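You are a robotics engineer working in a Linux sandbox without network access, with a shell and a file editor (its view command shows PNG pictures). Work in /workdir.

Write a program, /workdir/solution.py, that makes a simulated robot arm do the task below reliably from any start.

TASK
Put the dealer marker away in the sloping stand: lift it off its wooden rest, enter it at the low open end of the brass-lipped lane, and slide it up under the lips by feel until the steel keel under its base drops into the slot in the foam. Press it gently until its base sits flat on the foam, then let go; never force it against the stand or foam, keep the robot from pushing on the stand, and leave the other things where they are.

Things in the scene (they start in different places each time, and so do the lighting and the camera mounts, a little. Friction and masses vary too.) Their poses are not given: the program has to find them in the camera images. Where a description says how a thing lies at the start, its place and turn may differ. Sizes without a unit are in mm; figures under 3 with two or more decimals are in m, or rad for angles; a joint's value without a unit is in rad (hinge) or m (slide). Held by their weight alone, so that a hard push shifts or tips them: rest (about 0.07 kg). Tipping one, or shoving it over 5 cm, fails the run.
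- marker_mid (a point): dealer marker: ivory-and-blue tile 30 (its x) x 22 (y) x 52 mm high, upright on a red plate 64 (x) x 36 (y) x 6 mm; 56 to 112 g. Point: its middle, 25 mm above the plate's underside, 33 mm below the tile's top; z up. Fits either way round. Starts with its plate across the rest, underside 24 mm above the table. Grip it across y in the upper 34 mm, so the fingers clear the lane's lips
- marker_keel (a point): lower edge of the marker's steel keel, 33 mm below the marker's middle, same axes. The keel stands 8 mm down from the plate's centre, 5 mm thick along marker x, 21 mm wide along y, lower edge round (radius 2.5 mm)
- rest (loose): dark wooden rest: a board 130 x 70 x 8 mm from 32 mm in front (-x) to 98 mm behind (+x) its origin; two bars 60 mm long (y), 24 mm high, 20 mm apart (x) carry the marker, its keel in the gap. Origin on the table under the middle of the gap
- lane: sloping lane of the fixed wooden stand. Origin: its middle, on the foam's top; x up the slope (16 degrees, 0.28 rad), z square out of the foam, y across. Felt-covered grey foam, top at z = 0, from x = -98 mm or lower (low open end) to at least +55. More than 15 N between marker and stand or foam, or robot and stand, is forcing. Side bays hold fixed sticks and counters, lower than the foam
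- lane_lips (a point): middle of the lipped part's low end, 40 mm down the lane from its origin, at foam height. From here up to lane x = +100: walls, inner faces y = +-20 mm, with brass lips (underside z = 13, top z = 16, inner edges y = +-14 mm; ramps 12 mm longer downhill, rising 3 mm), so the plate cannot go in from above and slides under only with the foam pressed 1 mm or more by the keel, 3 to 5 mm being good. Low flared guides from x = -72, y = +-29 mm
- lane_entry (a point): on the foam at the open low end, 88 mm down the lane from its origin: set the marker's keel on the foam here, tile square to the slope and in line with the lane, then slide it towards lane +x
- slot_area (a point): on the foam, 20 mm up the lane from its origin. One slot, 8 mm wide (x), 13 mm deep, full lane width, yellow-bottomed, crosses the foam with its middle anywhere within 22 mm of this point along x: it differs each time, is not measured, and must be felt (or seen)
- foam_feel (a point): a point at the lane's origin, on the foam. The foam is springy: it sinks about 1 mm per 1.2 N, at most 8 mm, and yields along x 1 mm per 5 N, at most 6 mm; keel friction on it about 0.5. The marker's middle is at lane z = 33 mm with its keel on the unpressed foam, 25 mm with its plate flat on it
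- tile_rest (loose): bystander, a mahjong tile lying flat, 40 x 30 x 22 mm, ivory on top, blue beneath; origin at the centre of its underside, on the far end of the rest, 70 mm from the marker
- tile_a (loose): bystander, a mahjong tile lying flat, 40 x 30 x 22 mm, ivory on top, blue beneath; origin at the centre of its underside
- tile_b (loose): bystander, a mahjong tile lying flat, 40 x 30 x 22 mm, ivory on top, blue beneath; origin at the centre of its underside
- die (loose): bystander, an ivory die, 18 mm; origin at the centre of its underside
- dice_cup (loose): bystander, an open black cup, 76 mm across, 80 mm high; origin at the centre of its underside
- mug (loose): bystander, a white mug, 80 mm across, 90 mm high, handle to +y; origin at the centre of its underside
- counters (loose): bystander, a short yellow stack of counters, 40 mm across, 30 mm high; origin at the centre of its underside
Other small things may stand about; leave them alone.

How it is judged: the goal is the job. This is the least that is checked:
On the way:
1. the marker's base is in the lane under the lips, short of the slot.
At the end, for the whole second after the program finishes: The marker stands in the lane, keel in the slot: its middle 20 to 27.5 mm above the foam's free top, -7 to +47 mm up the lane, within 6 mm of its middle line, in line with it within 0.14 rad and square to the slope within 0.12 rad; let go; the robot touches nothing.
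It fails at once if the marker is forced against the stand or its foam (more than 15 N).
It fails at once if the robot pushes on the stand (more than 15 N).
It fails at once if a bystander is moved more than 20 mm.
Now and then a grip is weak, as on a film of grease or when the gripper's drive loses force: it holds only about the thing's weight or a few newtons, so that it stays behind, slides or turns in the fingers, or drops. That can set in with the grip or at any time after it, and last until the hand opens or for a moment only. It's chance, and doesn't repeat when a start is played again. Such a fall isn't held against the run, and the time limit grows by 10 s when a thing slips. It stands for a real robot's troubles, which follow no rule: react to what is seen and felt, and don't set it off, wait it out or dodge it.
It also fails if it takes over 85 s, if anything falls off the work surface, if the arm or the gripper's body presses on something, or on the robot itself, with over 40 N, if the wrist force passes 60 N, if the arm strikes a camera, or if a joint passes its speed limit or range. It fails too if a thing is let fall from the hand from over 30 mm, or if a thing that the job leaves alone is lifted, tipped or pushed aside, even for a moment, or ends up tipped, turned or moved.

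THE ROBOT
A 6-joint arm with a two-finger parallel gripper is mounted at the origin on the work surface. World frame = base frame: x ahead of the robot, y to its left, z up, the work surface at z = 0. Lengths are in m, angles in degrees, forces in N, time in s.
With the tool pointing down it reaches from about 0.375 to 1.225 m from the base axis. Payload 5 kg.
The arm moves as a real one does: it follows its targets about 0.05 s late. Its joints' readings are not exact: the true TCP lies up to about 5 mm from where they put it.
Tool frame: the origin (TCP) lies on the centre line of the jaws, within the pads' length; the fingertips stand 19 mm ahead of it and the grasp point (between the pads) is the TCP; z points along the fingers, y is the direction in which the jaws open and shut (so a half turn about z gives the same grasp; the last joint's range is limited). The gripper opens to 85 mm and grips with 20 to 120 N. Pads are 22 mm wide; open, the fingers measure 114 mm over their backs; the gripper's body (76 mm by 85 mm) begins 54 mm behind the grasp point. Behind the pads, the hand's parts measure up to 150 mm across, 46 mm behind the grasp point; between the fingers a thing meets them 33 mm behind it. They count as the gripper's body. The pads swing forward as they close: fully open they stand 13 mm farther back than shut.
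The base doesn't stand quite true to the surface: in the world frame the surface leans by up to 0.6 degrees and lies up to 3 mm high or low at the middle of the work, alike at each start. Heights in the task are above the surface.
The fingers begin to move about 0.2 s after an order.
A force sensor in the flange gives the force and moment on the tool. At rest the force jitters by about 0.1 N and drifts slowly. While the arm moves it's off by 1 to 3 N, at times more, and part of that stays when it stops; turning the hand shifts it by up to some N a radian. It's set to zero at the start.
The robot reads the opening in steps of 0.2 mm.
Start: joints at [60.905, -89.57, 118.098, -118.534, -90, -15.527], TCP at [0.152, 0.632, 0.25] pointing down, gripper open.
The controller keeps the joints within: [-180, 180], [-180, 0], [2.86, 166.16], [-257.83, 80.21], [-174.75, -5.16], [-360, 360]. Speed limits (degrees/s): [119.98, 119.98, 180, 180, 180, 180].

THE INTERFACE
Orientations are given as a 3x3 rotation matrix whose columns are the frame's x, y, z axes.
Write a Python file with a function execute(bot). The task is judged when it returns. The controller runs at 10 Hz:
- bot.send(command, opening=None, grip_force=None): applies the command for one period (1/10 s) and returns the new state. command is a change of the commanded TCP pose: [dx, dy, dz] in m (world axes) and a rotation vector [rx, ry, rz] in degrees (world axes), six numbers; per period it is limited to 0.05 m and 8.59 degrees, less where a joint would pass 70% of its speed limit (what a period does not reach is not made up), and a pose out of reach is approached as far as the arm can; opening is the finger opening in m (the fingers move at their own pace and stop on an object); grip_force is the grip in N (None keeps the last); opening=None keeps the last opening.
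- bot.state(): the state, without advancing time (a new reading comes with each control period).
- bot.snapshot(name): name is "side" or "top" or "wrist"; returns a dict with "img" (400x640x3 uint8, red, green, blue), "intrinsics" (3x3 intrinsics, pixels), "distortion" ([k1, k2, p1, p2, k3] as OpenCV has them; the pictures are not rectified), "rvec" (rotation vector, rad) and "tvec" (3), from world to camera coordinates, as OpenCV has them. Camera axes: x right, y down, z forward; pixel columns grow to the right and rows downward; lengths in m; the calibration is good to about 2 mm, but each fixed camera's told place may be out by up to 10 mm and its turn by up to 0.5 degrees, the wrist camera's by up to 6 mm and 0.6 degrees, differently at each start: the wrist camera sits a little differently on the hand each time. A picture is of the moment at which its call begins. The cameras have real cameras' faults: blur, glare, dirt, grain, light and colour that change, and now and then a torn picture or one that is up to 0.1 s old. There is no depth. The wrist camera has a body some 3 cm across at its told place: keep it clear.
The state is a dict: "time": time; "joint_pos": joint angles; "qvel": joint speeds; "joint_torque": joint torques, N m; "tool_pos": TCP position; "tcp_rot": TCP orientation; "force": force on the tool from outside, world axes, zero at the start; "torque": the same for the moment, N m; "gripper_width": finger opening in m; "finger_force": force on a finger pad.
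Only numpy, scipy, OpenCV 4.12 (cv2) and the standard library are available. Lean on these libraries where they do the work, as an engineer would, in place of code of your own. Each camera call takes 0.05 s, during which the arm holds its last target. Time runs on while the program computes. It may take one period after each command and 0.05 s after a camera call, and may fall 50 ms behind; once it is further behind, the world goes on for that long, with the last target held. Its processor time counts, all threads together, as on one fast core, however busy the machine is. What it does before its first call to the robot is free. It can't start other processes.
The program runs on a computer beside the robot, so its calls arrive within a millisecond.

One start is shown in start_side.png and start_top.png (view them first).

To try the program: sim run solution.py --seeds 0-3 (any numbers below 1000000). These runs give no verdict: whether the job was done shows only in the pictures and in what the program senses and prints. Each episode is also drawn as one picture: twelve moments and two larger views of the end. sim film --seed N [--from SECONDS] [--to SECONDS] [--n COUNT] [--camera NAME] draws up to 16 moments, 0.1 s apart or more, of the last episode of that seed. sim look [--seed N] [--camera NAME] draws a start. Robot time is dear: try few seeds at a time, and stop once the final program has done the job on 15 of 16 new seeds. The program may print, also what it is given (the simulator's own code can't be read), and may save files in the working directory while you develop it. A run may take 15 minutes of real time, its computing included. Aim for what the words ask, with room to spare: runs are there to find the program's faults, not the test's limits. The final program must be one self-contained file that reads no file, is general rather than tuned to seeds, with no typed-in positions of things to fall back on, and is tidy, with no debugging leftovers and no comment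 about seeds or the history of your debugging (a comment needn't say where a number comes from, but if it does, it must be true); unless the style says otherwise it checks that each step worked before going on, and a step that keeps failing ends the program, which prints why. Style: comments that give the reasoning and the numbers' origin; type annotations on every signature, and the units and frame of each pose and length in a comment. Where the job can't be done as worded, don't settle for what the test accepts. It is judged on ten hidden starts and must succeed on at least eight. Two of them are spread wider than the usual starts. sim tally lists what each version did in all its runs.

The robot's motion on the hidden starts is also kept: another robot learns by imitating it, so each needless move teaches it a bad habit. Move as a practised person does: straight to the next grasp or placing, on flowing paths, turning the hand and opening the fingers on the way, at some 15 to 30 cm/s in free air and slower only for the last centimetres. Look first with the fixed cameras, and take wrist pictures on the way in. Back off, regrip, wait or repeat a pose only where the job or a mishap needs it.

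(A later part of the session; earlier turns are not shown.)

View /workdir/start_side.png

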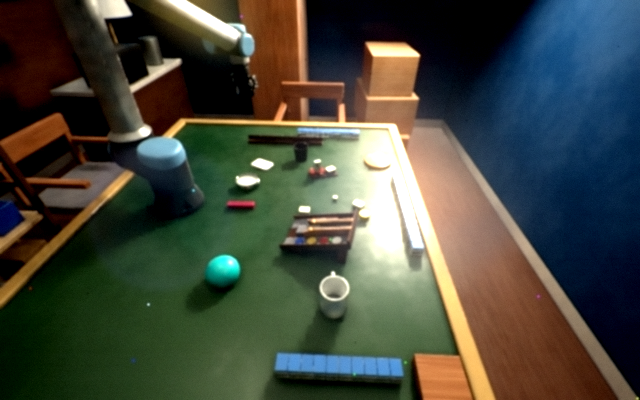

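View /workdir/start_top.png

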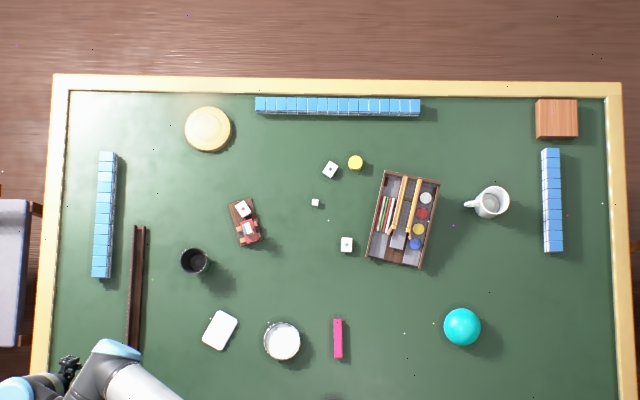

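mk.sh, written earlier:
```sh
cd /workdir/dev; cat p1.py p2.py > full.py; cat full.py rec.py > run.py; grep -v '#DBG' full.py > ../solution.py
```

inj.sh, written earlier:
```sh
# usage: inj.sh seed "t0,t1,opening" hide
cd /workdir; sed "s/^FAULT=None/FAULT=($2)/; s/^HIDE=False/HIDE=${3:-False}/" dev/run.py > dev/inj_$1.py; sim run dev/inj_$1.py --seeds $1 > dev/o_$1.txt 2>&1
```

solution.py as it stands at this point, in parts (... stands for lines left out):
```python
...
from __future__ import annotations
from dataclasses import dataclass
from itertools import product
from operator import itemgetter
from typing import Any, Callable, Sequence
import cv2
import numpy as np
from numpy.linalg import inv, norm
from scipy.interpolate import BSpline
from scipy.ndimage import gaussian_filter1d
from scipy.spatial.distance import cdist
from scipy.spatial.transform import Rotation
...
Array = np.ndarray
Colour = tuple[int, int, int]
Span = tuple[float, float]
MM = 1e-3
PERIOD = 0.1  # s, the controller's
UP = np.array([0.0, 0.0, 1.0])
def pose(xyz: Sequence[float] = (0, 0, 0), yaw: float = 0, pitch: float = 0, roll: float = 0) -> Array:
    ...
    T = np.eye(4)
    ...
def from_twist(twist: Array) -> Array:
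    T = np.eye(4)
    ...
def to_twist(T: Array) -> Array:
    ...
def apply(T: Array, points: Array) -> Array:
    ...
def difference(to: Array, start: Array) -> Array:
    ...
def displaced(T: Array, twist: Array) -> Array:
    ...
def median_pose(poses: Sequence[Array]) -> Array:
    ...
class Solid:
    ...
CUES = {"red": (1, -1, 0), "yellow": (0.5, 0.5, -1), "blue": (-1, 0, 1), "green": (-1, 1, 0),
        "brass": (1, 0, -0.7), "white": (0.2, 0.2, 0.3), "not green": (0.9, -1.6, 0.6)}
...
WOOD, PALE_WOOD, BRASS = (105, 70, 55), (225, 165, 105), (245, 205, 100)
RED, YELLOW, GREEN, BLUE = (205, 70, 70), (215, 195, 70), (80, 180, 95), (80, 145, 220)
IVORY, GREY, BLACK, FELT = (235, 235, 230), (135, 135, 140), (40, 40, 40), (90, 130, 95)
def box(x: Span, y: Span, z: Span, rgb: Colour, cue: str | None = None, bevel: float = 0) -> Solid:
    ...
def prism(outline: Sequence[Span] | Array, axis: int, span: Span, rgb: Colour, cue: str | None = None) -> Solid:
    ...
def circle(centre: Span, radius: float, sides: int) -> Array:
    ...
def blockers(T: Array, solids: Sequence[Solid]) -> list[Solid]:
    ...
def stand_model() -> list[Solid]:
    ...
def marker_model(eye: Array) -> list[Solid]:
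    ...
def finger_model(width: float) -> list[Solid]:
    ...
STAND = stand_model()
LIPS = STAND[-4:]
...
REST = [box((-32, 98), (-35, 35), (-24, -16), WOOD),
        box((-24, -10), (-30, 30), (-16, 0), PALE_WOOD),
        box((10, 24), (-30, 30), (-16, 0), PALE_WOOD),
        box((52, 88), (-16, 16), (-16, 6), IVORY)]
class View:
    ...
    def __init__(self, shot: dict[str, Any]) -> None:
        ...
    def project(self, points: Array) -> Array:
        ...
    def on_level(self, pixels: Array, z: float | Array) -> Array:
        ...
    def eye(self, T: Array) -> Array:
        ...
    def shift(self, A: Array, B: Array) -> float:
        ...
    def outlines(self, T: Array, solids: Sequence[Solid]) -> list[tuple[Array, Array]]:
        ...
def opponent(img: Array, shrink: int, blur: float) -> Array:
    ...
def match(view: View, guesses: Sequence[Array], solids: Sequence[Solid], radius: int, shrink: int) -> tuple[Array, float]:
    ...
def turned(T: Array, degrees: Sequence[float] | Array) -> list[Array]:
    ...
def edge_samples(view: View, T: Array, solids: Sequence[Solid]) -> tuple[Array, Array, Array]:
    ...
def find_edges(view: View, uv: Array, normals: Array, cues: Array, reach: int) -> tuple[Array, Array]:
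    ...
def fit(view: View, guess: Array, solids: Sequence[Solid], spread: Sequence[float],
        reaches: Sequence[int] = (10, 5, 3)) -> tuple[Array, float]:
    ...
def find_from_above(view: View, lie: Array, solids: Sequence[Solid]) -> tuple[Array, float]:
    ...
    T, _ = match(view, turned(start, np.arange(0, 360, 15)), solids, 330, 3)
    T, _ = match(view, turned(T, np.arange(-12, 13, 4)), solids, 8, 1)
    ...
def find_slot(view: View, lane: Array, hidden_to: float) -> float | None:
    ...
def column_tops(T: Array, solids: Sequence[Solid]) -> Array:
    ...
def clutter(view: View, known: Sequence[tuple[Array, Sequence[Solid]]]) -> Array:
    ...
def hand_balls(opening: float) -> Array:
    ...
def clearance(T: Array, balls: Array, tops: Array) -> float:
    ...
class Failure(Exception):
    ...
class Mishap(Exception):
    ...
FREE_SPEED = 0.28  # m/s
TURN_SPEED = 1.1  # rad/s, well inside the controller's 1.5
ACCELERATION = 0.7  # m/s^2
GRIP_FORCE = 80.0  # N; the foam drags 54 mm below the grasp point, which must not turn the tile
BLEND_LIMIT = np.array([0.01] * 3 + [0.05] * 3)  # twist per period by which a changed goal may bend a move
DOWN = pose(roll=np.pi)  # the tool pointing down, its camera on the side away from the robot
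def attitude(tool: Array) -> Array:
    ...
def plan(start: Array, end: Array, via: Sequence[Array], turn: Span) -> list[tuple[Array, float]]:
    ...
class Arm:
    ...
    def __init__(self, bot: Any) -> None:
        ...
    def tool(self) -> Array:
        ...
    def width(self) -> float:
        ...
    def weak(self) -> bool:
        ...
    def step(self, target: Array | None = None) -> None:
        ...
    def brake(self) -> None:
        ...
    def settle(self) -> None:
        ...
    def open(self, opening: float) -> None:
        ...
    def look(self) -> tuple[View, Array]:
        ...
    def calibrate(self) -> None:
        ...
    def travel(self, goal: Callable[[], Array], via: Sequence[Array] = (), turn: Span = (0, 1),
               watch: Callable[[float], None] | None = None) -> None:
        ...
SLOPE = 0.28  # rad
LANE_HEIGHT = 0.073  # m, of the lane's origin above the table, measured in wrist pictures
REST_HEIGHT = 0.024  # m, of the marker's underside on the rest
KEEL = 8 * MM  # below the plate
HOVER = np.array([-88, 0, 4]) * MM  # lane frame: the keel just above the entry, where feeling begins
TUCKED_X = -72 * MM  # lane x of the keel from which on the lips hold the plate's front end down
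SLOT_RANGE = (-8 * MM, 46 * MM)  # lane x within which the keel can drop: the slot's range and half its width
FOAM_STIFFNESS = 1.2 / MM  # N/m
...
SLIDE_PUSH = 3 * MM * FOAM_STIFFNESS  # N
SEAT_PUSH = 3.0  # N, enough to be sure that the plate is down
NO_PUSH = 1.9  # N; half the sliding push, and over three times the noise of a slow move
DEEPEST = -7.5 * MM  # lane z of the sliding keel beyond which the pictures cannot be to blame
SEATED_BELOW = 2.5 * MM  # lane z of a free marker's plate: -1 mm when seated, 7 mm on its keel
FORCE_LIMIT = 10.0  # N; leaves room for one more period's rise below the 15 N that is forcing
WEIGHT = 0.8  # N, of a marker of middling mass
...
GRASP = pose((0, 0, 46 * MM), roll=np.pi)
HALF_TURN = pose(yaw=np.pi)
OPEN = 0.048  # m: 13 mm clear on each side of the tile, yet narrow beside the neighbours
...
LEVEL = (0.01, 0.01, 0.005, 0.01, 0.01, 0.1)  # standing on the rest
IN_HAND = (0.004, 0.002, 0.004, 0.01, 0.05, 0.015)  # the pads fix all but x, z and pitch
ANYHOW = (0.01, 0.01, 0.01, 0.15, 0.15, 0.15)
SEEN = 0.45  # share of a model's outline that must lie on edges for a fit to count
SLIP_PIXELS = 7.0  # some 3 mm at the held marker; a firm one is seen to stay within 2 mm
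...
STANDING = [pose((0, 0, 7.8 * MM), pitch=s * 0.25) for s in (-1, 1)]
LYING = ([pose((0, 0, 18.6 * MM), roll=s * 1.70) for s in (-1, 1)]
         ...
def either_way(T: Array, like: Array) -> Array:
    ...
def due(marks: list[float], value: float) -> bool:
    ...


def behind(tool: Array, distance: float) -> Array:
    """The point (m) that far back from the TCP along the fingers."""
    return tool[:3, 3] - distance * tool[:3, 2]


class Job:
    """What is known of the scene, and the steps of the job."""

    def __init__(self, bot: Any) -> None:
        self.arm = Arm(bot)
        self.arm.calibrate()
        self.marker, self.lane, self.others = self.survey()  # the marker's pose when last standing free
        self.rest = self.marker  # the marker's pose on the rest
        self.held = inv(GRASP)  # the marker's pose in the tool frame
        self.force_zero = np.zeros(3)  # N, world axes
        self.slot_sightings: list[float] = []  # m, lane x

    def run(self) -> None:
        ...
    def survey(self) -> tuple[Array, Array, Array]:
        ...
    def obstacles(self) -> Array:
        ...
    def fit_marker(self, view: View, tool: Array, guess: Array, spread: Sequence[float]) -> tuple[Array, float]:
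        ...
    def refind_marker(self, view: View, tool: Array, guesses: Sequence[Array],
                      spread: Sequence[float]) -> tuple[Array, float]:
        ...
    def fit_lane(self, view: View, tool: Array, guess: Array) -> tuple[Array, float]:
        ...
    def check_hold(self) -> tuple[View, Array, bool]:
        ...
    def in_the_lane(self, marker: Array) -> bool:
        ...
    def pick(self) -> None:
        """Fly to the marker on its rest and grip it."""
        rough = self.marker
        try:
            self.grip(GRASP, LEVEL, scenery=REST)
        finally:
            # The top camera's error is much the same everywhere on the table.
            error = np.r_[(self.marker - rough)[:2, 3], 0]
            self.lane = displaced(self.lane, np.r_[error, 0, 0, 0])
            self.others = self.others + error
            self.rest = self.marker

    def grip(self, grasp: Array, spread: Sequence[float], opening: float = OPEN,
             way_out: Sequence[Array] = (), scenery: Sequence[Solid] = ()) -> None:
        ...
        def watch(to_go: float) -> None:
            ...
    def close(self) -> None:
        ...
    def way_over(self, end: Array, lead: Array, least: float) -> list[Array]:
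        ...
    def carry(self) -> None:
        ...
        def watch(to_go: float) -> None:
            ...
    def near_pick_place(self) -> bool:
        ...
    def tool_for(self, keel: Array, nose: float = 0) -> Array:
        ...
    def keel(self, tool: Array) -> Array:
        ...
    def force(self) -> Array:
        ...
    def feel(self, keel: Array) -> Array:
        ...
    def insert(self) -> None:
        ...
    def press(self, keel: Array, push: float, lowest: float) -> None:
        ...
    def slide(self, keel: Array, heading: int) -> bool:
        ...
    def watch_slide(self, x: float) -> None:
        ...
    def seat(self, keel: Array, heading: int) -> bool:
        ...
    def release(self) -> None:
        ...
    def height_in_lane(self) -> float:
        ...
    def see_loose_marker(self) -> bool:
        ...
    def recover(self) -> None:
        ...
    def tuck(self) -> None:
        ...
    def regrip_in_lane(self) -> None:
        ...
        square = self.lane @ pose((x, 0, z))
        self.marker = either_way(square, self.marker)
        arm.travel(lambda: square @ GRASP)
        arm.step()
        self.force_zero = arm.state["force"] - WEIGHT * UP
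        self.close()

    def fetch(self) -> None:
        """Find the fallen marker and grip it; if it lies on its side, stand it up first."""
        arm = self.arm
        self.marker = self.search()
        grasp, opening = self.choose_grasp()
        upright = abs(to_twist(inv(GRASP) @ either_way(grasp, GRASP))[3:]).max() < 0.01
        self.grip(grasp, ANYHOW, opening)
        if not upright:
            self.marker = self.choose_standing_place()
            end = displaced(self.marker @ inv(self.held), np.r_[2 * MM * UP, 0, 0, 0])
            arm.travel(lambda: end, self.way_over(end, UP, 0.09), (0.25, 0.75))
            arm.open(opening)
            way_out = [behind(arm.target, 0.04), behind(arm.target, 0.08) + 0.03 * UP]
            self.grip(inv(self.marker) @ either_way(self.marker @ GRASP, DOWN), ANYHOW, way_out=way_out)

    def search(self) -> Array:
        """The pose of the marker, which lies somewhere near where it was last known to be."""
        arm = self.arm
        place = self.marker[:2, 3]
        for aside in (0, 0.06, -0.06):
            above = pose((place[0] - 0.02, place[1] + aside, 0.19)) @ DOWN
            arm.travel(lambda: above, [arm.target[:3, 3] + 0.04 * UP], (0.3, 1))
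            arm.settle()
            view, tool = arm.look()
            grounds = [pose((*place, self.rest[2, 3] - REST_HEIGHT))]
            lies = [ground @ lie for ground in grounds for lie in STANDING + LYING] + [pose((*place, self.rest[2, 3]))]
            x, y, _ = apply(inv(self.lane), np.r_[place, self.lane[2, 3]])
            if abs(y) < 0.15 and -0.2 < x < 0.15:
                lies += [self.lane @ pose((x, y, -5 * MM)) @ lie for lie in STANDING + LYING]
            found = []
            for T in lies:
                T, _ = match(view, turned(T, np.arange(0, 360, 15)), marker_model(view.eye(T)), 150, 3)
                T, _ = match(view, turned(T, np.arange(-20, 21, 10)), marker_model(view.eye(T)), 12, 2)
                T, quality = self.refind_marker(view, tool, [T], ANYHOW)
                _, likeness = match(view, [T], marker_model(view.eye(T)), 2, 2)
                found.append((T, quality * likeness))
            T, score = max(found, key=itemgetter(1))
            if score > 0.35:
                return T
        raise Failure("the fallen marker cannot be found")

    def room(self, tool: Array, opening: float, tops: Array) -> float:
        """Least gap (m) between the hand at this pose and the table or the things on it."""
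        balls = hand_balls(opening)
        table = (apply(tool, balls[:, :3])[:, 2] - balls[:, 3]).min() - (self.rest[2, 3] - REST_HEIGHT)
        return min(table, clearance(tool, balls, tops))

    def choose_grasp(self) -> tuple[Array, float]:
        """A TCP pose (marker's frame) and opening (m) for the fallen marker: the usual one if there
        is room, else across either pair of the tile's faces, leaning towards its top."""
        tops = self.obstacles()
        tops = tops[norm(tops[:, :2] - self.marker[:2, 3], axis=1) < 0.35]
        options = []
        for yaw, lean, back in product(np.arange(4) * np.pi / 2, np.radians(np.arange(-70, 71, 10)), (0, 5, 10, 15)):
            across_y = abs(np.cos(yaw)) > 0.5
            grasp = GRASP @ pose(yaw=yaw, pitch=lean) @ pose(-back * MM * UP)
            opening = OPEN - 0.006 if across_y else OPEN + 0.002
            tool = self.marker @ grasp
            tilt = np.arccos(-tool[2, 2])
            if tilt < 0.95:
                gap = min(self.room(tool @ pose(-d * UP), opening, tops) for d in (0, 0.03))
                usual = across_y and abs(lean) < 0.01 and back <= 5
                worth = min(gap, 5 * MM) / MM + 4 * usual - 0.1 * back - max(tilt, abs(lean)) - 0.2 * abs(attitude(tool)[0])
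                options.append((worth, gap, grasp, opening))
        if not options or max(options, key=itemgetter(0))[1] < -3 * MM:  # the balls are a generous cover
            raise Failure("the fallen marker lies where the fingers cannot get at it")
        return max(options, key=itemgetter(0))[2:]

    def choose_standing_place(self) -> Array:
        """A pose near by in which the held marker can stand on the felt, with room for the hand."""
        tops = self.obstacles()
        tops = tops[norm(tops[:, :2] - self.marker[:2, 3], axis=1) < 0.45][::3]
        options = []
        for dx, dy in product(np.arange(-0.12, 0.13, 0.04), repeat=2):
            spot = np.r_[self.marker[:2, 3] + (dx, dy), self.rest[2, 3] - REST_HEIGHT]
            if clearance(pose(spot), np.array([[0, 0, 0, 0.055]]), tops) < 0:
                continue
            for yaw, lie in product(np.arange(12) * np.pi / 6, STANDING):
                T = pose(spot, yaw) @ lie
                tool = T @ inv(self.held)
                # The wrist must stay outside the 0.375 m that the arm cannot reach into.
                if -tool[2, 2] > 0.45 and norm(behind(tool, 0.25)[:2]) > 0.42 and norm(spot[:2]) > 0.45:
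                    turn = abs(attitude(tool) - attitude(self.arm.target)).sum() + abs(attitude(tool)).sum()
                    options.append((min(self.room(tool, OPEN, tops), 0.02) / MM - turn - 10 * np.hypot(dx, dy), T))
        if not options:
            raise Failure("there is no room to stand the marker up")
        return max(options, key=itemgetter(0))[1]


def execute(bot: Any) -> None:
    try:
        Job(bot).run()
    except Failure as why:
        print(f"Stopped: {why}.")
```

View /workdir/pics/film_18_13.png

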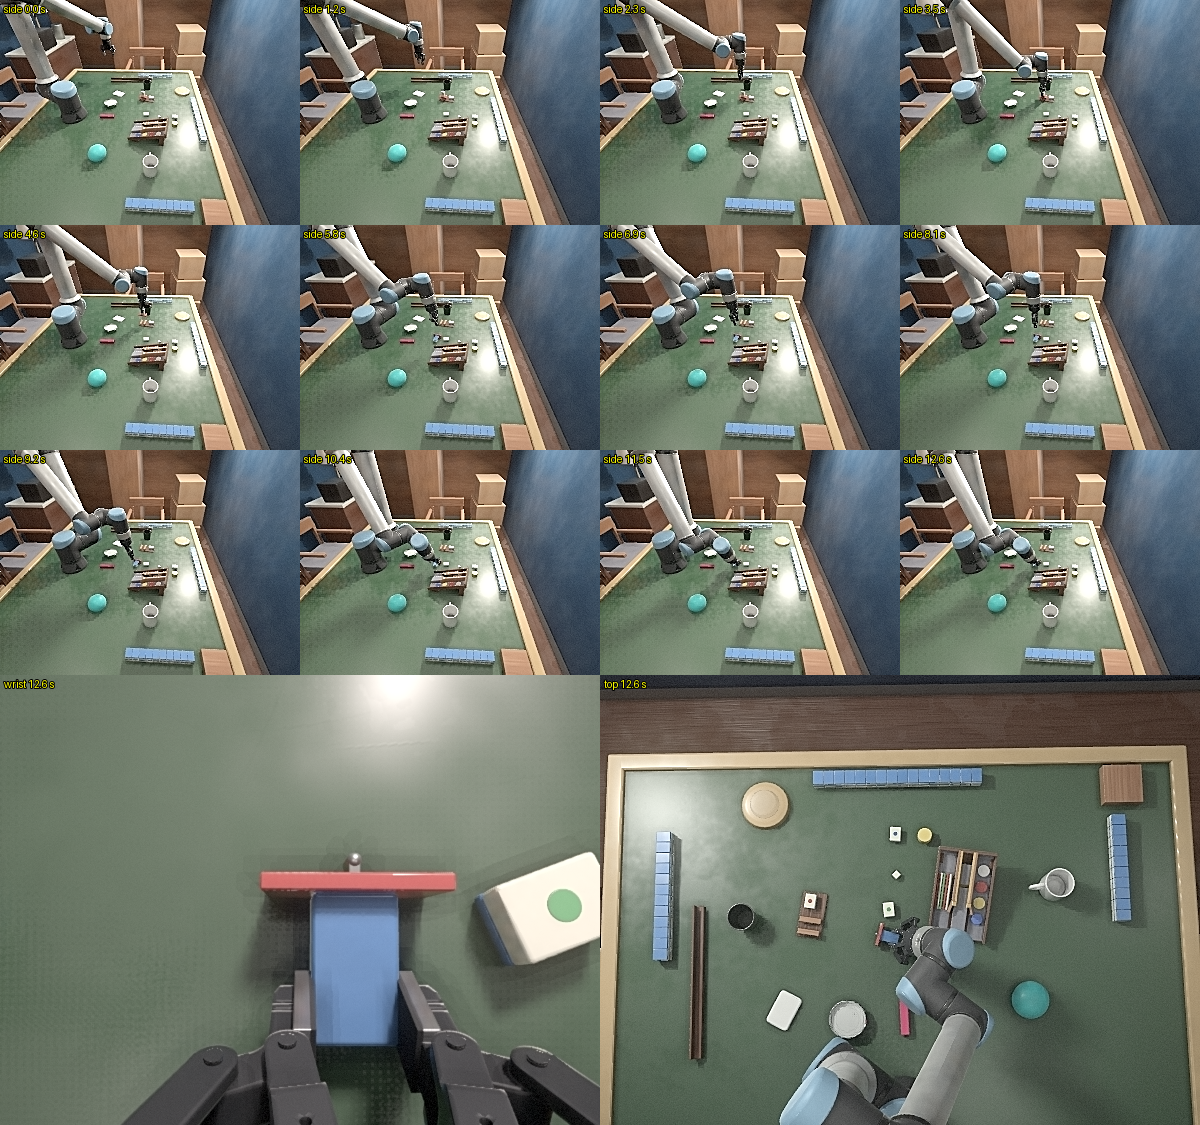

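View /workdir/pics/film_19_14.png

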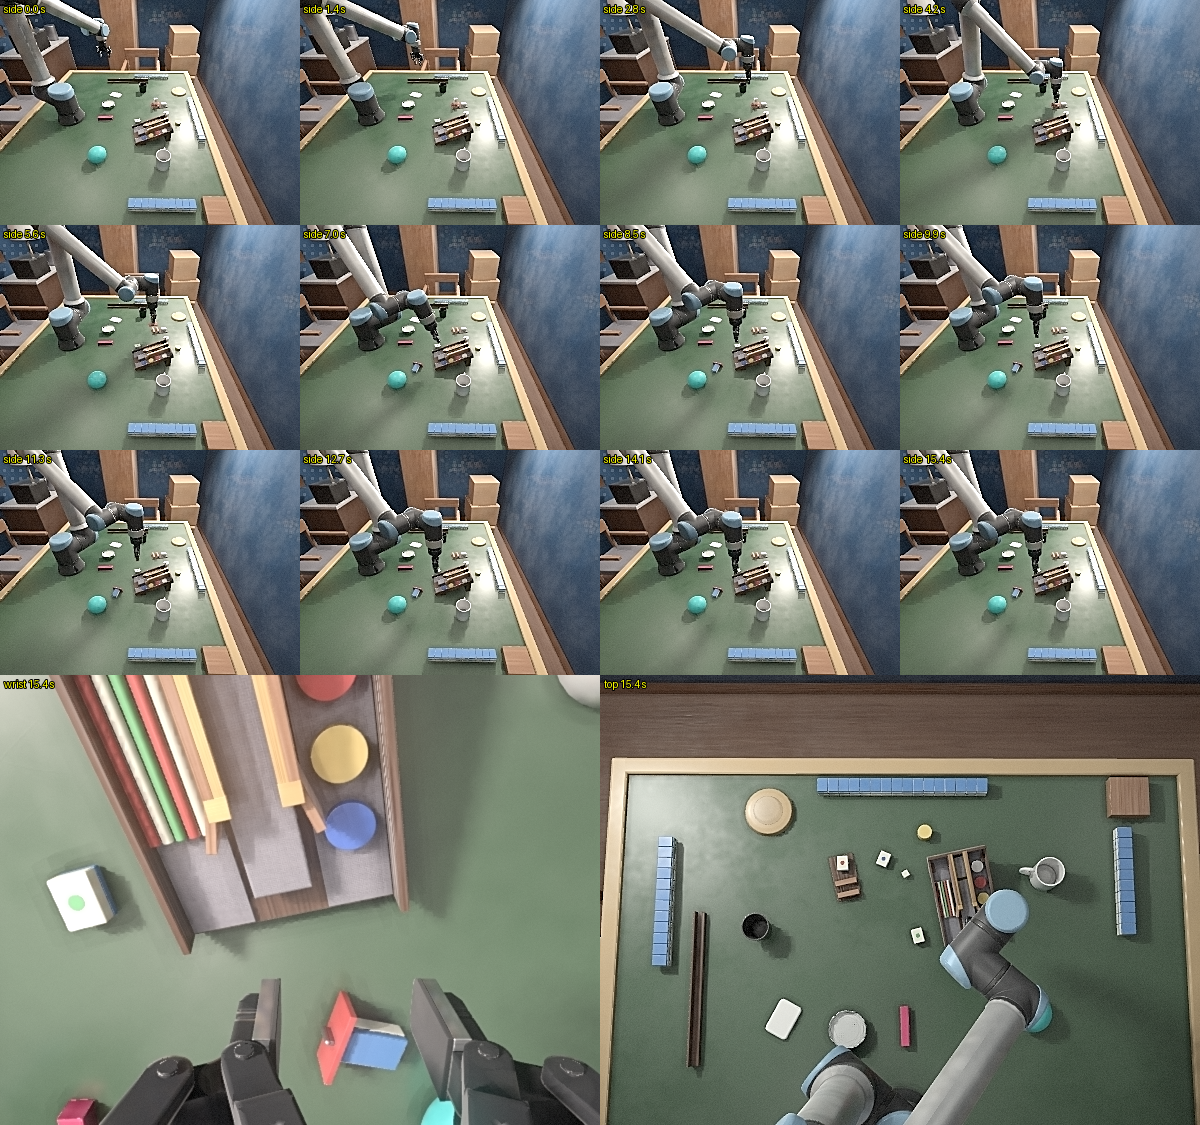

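```bash
cd /workdir/dev; python3 - <<'E'
def R(a,b):
    global s
    assert s.count(a)==1,(a,s.count(a)); s=s.replace(a,b)
s=open('p2.py').read()
a=s.index("    def fetch");b=s.index("def execute")
s=s[:a]+'''    def fetch(self) -> None:
        """Find the fallen marker and grip it; if it lies on its side, stand it up first."""
        arm = self.arm
        self.marker = self.search()
        lowest = apply(self.marker, np.vstack([s.corners for s in marker_model(UP)] + [-KEEL * UP]))[:, 2].min()
        if abs(lowest - self.table) < 8 * MM:  # it lies on the felt, and so shows the felt's height here
            self.table = lowest
        grasp, opening, usual = self.choose_grasp()
        self.grip(grasp, CLOSELY, opening)
        if not usual:
            self.marker = self.choose_standing_place()
            end = displaced(self.marker @ inv(self.held), np.r_[2 * MM * UP, 0, 0, 0])
            arm.travel(lambda: end, self.way_over(end, UP, 0.12), (0.25, 0.7))
            arm.open(opening)
            arm.settle()
            way_out = [behind(arm.target, 0.04), behind(arm.target, 0.08) + 0.04 * UP]
            self.grip(inv(self.marker) @ either_way(self.marker @ GRASP, DOWN), ANYHOW, way_out=way_out)

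    def search(self) -> Array:
        """The pose of the marker, which lies somewhere near where it was last known to be."""
        arm = self.arm
        arm.opening = 0.085  # so that the fingers hide the least
        for aside in ((0, 0), (-0.1, -0.04), (0.08, 0.08)):
            place = self.marker[:2, 3] + aside
            above = pose((*place, 0.24)) @ DOWN  # from here the camera sees about 0.14 m all round
            arm.travel(lambda: above, [arm.target[:3, 3] + 0.04 * UP], (0.3, 1))
            arm.settle()
            view, tool = arm.look()
            lies = [pose((*place, self.table)) @ lie for lie in STANDING + LYING] + [pose((*place, self.rest[2, 3]))]
            x, y, _ = apply(inv(self.lane), np.r_[place, self.lane[2, 3]])
            if abs(y) < 0.15 and -0.2 < x < 0.15:  # it may be on the stand
                lies += [self.lane @ pose((x, y, -5 * MM)) @ lie for lie in STANDING + LYING]
            found = []
            for T in lies:
                T, _ = match(view, turned(T, np.arange(0, 360, 15)), marker_model(view.eye(T)), 180, 3)
                T, _ = match(view, turned(T, np.arange(-20, 21, 10)), marker_model(view.eye(T)), 12, 2)
                T, quality = self.refind_marker(view, tool, [T], ANYHOW)
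                _, likeness = match(view, [T], marker_model(view.eye(T)), 2, 2)
                if quality*likeness>.25: print('  cand',round(quality,2),round(likeness,2),T[:3,3]*1e3,T[2,:3])#DBG
                found.append((T, quality * likeness))
            T, score = max(found, key=itemgetter(1))
            if score > 0.5:  # true finds score about 0.9, false ones up to 0.45
                return T
        raise Failure("the fallen marker cannot be found")

    def room(self, tool: Array, opening: float, tops: Array) -> float:
        """Least gap (m) between the hand at this pose and the table or the things on it."""
        balls = hand_balls(opening)
        table = (apply(tool, balls[:, :3])[:, 2] - balls[:, 3]).min() - self.table
        return min(table, clearance(tool, balls, tops))

    def choose_grasp(self) -> tuple[Array, float, bool]:
        """A TCP pose (marker's frame) and opening (m) for the fallen marker, and whether that is the
        usual grasp. Others go across either pair of the tile's faces, leaning towards its top."""
        tops = self.obstacles()
        tops = tops[norm(tops[:, :2] - self.marker[:2, 3], axis=1) < 0.35]
        options = []
        for quarter, lean, back in product(range(4), range(-70, 71, 10), (0, 5, 10, 15)):  # -, degrees, mm
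            grasp = GRASP @ pose(yaw=quarter * np.pi / 2, pitch=np.radians(lean)) @ pose(-back * MM * UP)
            opening = 0.05 if quarter % 2 else 0.042  # 10 mm clear on each side
            tool = self.marker @ grasp
            can_stand = self.room(pose(UP * self.table) @ STANDING[0] @ grasp, opening, tops[:0]) > 0.02
            if can_stand and reachable(tool):
                gap = min(self.room(tool @ pose(-d * UP), opening, tops) for d in (0, 0.03, 0.06))
                usual = quarter % 2 == 0 and lean == 0 and back <= 5
                slant = max(np.arccos(-tool[2, 2]), np.radians(abs(lean)))  # now, or when standing it up
                worth = min(gap / MM, 4) + 4 * usual - 0.1 * back - 2 * slant - 0.2 * abs(attitude(tool)[0])
                if gap > -3 * MM:  # the balls are a generous cover
                    options.append((worth, grasp, opening, usual))
        if not options:
            raise Failure("the fallen marker lies where the fingers cannot get at it")
        print('grasp',max(options, key=itemgetter(0)))#DBG
        return max(options, key=itemgetter(0))[1:]

    def choose_standing_place(self) -> Array:
        """A pose near by in which the held marker can stand on the felt, with room for the hand."""
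        tops = self.obstacles()
        tops = tops[norm(tops[:, :2] - self.marker[:2, 3], axis=1) < 0.5][::3]
        now, options = attitude(self.arm.target), []
        for dx, dy in product(np.arange(-0.2, 0.21, 0.05), repeat=2):
            spot = np.r_[self.marker[:2, 3] + (dx, dy), self.table]
            # The plate's corners reach 37 mm, and the spot must be well within reach and on the felt.
            if not 0.45 < norm(spot[:2]) < 0.75 or clearance(pose(spot), np.array([[0, 0, 0, 0.055]]), tops) < 0:
                continue
            for yaw, lie in product(np.arange(12) * np.pi / 6, STANDING):
                T = pose(spot, yaw) @ lie
                tool = T @ inv(self.held)
                if reachable(tool):
                    turn = abs(attitude(tool) - now).sum() + abs(attitude(tool)).sum()
                    options.append((min(self.room(tool, OPEN, tops) / MM, 20) - turn - 10 * np.hypot(dx, dy), T))
        if not options or max(options, key=itemgetter(0))[0] < -8:
            raise Failure("there is no room to stand the marker up")
        print('place',max(options, key=itemgetter(0)))#DBG
        return max(options, key=itemgetter(0))[1]


'''+s[b:]
R('''class Job:''','''def reachable(tool: Array) -> bool:
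    """Whether the arm can safely take this TCP pose near the table. Its wrist, some 0.28 m behind
    the TCP, must keep outside the least reach, and hangs low when the tool points far outwards."""
    outwards = tool[:2, 2] @ tool[:2, 3] / norm(tool[:2, 3])
    return tool[2, 2] < -0.3 and outwards < 0.8 and norm(behind(tool, 0.28)[:2]) > 0.375


class Job:''')
R("ANYHOW = ","CLOSELY = (0.003, 0.003, 0.003, 0.03, 0.03, 0.03)  # just measured in a still picture\nANYHOW = ")
R("        self.held = inv(GRASP)","        self.table = 0.0  # m, the felt's height\n        self.held = inv(GRASP)")
R("            self.rest = self.marker\n","            self.rest, self.table = self.marker, self.marker[2, 3] - REST_HEIGHT\n")
open('p2.py','w').write(s)
E
sh mk.sh; sh inj.sh 13 "1.0,1.3,.03"; sh inj.sh 14 "1.5,1.8,.03"; for s in 13 14; do grep -vE '^ *([0-9]+\.[0-9][0-9] \[|lane|slot)' o_$s.txt; done
```

```text
seed 13: ran (31.18 s, 2.93 s of it while the program computed)
  peaks (forces smoothed over 0.04 s; joint_speed as a share of its limit): {'wrist_N': 54.52, 'joint_speed': 0.4}
  printed:
    calib 0.84375 [-2.46  3.7  -2.75]
    top 0.7034427523612976 0.7202027440071106 [ 0.53  0.26  0.02  0.    0.   -0.12] [ 0.62 -0.17  0.07 -0.02 -0.28 -0.16]
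    pick 0.147 0.95 [517.56 245.95  26.87  -0.47  -0.07 -12.22]
    pick 0.11 0.94 [517.02 245.9   26.12  -0.65   0.01 -12.51]
    pick 0.055 0.94 [516.26 246.28  24.93  -0.7    0.07 -12.08]
    pick 0.023 0.83 [516.35 246.52  25.38  -0.75  -0.01 -11.93]
    hold 4.5 0.78 px 1.2 [-0.34  0.22 -0.3  -0.12  0.08 -0.13] 20.8 78
    hold 5.45 0.38 px 25.5 [ 3.72  0.34 -7.01 -0.46  0.87  0.04] 29.9 0
      again 0.88 47.0 [ -3.73  -0.11 -33.5    1.45  -0.12   0.59]
    At 5.9 s: the marker fell from the fingers.
      Then the fingers are empty.
    loose 0.07
    loose 0.07
      cand 0.46 0.73 [490.29  49.88  18.58] [-0.02 -1.    0.06]
      cand 0.99 0.91 [490.55  56.41  16.9 ] [ 0.03  0.99 -0.13]
      cand 0.99 0.91 [490.68  56.35  17.34] [ 0.03  0.99 -0.13]
      cand 0.63 0.68 [503.31  49.91  62.16] [-0.98 -0.19 -0.1 ]
    grasp (np.float64(0.05861217634274163), array([[ 0.  , -1.  ,  0.  , -0.  ],
           [-0.5 , -0.  , -0.87,  0.01],
           [ 0.87,  0.  , -0.5 ,  0.05],
           [ 0.  ,  0.  ,  0.  ,  1.  ]]), 0.05, False)
    pick 0.17 0.89 [489.86  56.42  17.28  96.37 -10.07  -7.03]
    pick 0.104 0.92 [488.47  56.8   17.37  97.3   -9.22  -7.85]
    pick 0.052 0.89 [488.38  56.61  17.98  97.21  -8.19  -8.3 ]
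    pick 0.022 0.9 [488.8   54.94  18.74  97.26  -8.33  -8.4 ]
    place (np.float64(14.664636998631412), array([[ 0.97,  0.  ,  0.25,  0.49],
           [ 0.  ,  1.  ,  0.  ,  0.06],
           [-0.25,  0.  ,  0.97,  0.01],
           [ 0.  ,  0.  ,  0.  ,  1.  ]]))
    pick 0.168 1.0 [490.7   55.47  10.99  -0.95  14.66  -0.2 ]
    pick 0.105 0.91 [492.13  55.78  11.82  -0.72  15.13   0.24]
    pick 0.052 0.92 [490.58  56.43   8.85  -0.52  14.6    0.2 ]
    pick 0.022 0.88 [490.16  56.6    8.69  -0.52  14.43   0.08]
    hold 22.78 0.8 px 0.7 [ 0.29  0.24  0.98 -0.16  0.51  0.23] 21.0 79
    hold 23.73 0.93 px 1.1 [ 0.77  0.28  1.11 -0.14 -0.17 -0.  ] 21.0 79
    hold 23.98 0.84 px 1.7 [ 0.78  0.11  1.16 -0.07 -0.52 -0.06] 21.0 79
    hold 24.23 0.82 px 2.7 [ 0.75 -0.11  0.78 -0.16 -1.19 -0.03] 21.0 79
    hold 24.58 0.81 px 2.8 [ 0.82 -0.1   0.7  -0.21 -1.35  0.14] 21.0 79
    hold 24.93 0.84 px 1.8 [ 0.56 -0.05  0.51 -0.26 -0.84  0.08] 21.0 79
    hold 26.28 0.83 px 0.5 [ 0.2   0.01  0.59 -0.25  0.34  0.22] 21.0 79
    hold 26.83 0.77 px 1.1 [ 0.12 -0.02 -0.01 -0.13 -0.5   0.22] 21.0 79
    hold 27.38 0.78 px 1.1 [ 0.13 -0.    0.04 -0.2  -0.43  0.11] 21.0 79
    loose 0.67
    free [-0.5  -2.02 -3.75 -0.58 -0.65  4.38]
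    The marker is seated in the lane.
    rec 187034
seed 13 drawn, picture: /workdir/pics/film_20_13.png
1 run
seed 14: ran (10.9 s, 1.25 s of it while the program computed)
  peaks (forces smoothed over 0.04 s; joint_speed as a share of its limit): {'wrist_N': 6.42, 'joint_speed': 0.32}
  printed:
    calib 0.9139784946236559 [-4.95  2.12 -0.54]
    top 0.7384634613990784 0.7599906921386719 [0.64 0.16 0.02 0.   0.   0.19] [ 0.63 -0.16  0.07  0.03 -0.28  0.23]
    pick 0.146 0.96 [644.17 154.45  24.84  -0.16   0.03  13.65]
    pick 0.108 0.97 [643.54 154.74  24.67  -0.14   0.14  13.77]
    pick 0.056 0.96 [642.99 154.58  24.31  -0.04   0.25  14.25]
    pick 0.024 0.93 [643.25 154.49  24.69  -0.08   0.15  14.26]
    hold 4.85 0.82 px 1.0 [-0.24  0.42  0.02  0.11  0.24 -0.08] 20.8 78
    hold 6.3 0.39 px 10.1 [-0.15  0.68 -5.45 -1.06 -1.22  0.54] 29.9 0
      again 0.85 40.7 [-10.64  -0.15 -35.51  -0.9    1.89   0.79]
    hold 6.57 0.1 px 5.7 [ 1.99  0.63 -0.41  0.02  0.35  0.01] 30.1 0
      again 0.26 30.9 [ 25.55   4.55  20.59   1.28 -12.34   0.31]
    hold 6.57 0.1 px 14.4 [ 3.72  1.2  -2.69 -0.01  1.35  0.03] 30.1 0
      again 0.18 19.6 [ 4.4   5.52 -3.21 -0.27  0.25 -0.54]
    At 6.6 s: the marker does not show in the fingers.
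      Then the fingers are empty.
    loose 0.11
    loose 0.24
      cand 0.79 0.78 [ 394.96 -228.16   21.42] [-0.02 -0.99 -0.13]
      cand 0.98 0.94 [ 393.44 -228.41   19.98] [ 0.04  0.99 -0.13]
      cand 0.49 0.8 [ 400.75 -232.31   30.25] [ 0.84  0.15 -0.52]
      cand 0.5 0.83 [ 400.31 -232.48   29.52] [-0.84 -0.15 -0.52]
      cand 0.72 0.77 [ 405.52 -223.85   36.41] [-0.07 -0.99 -0.14]
      cand 0.98 0.94 [ 395.33 -227.58   22.83] [ 0.05  0.99 -0.13]
      cand 0.34 0.77 [ 439.12 -212.47   81.61] [-0.97 -0.13  0.19]
    Stopped: the fallen marker lies where the fingers cannot get at it.
    rec 184559
seed 14 drawn, picture: /workdir/pics/film_21_14.png
1 run
```

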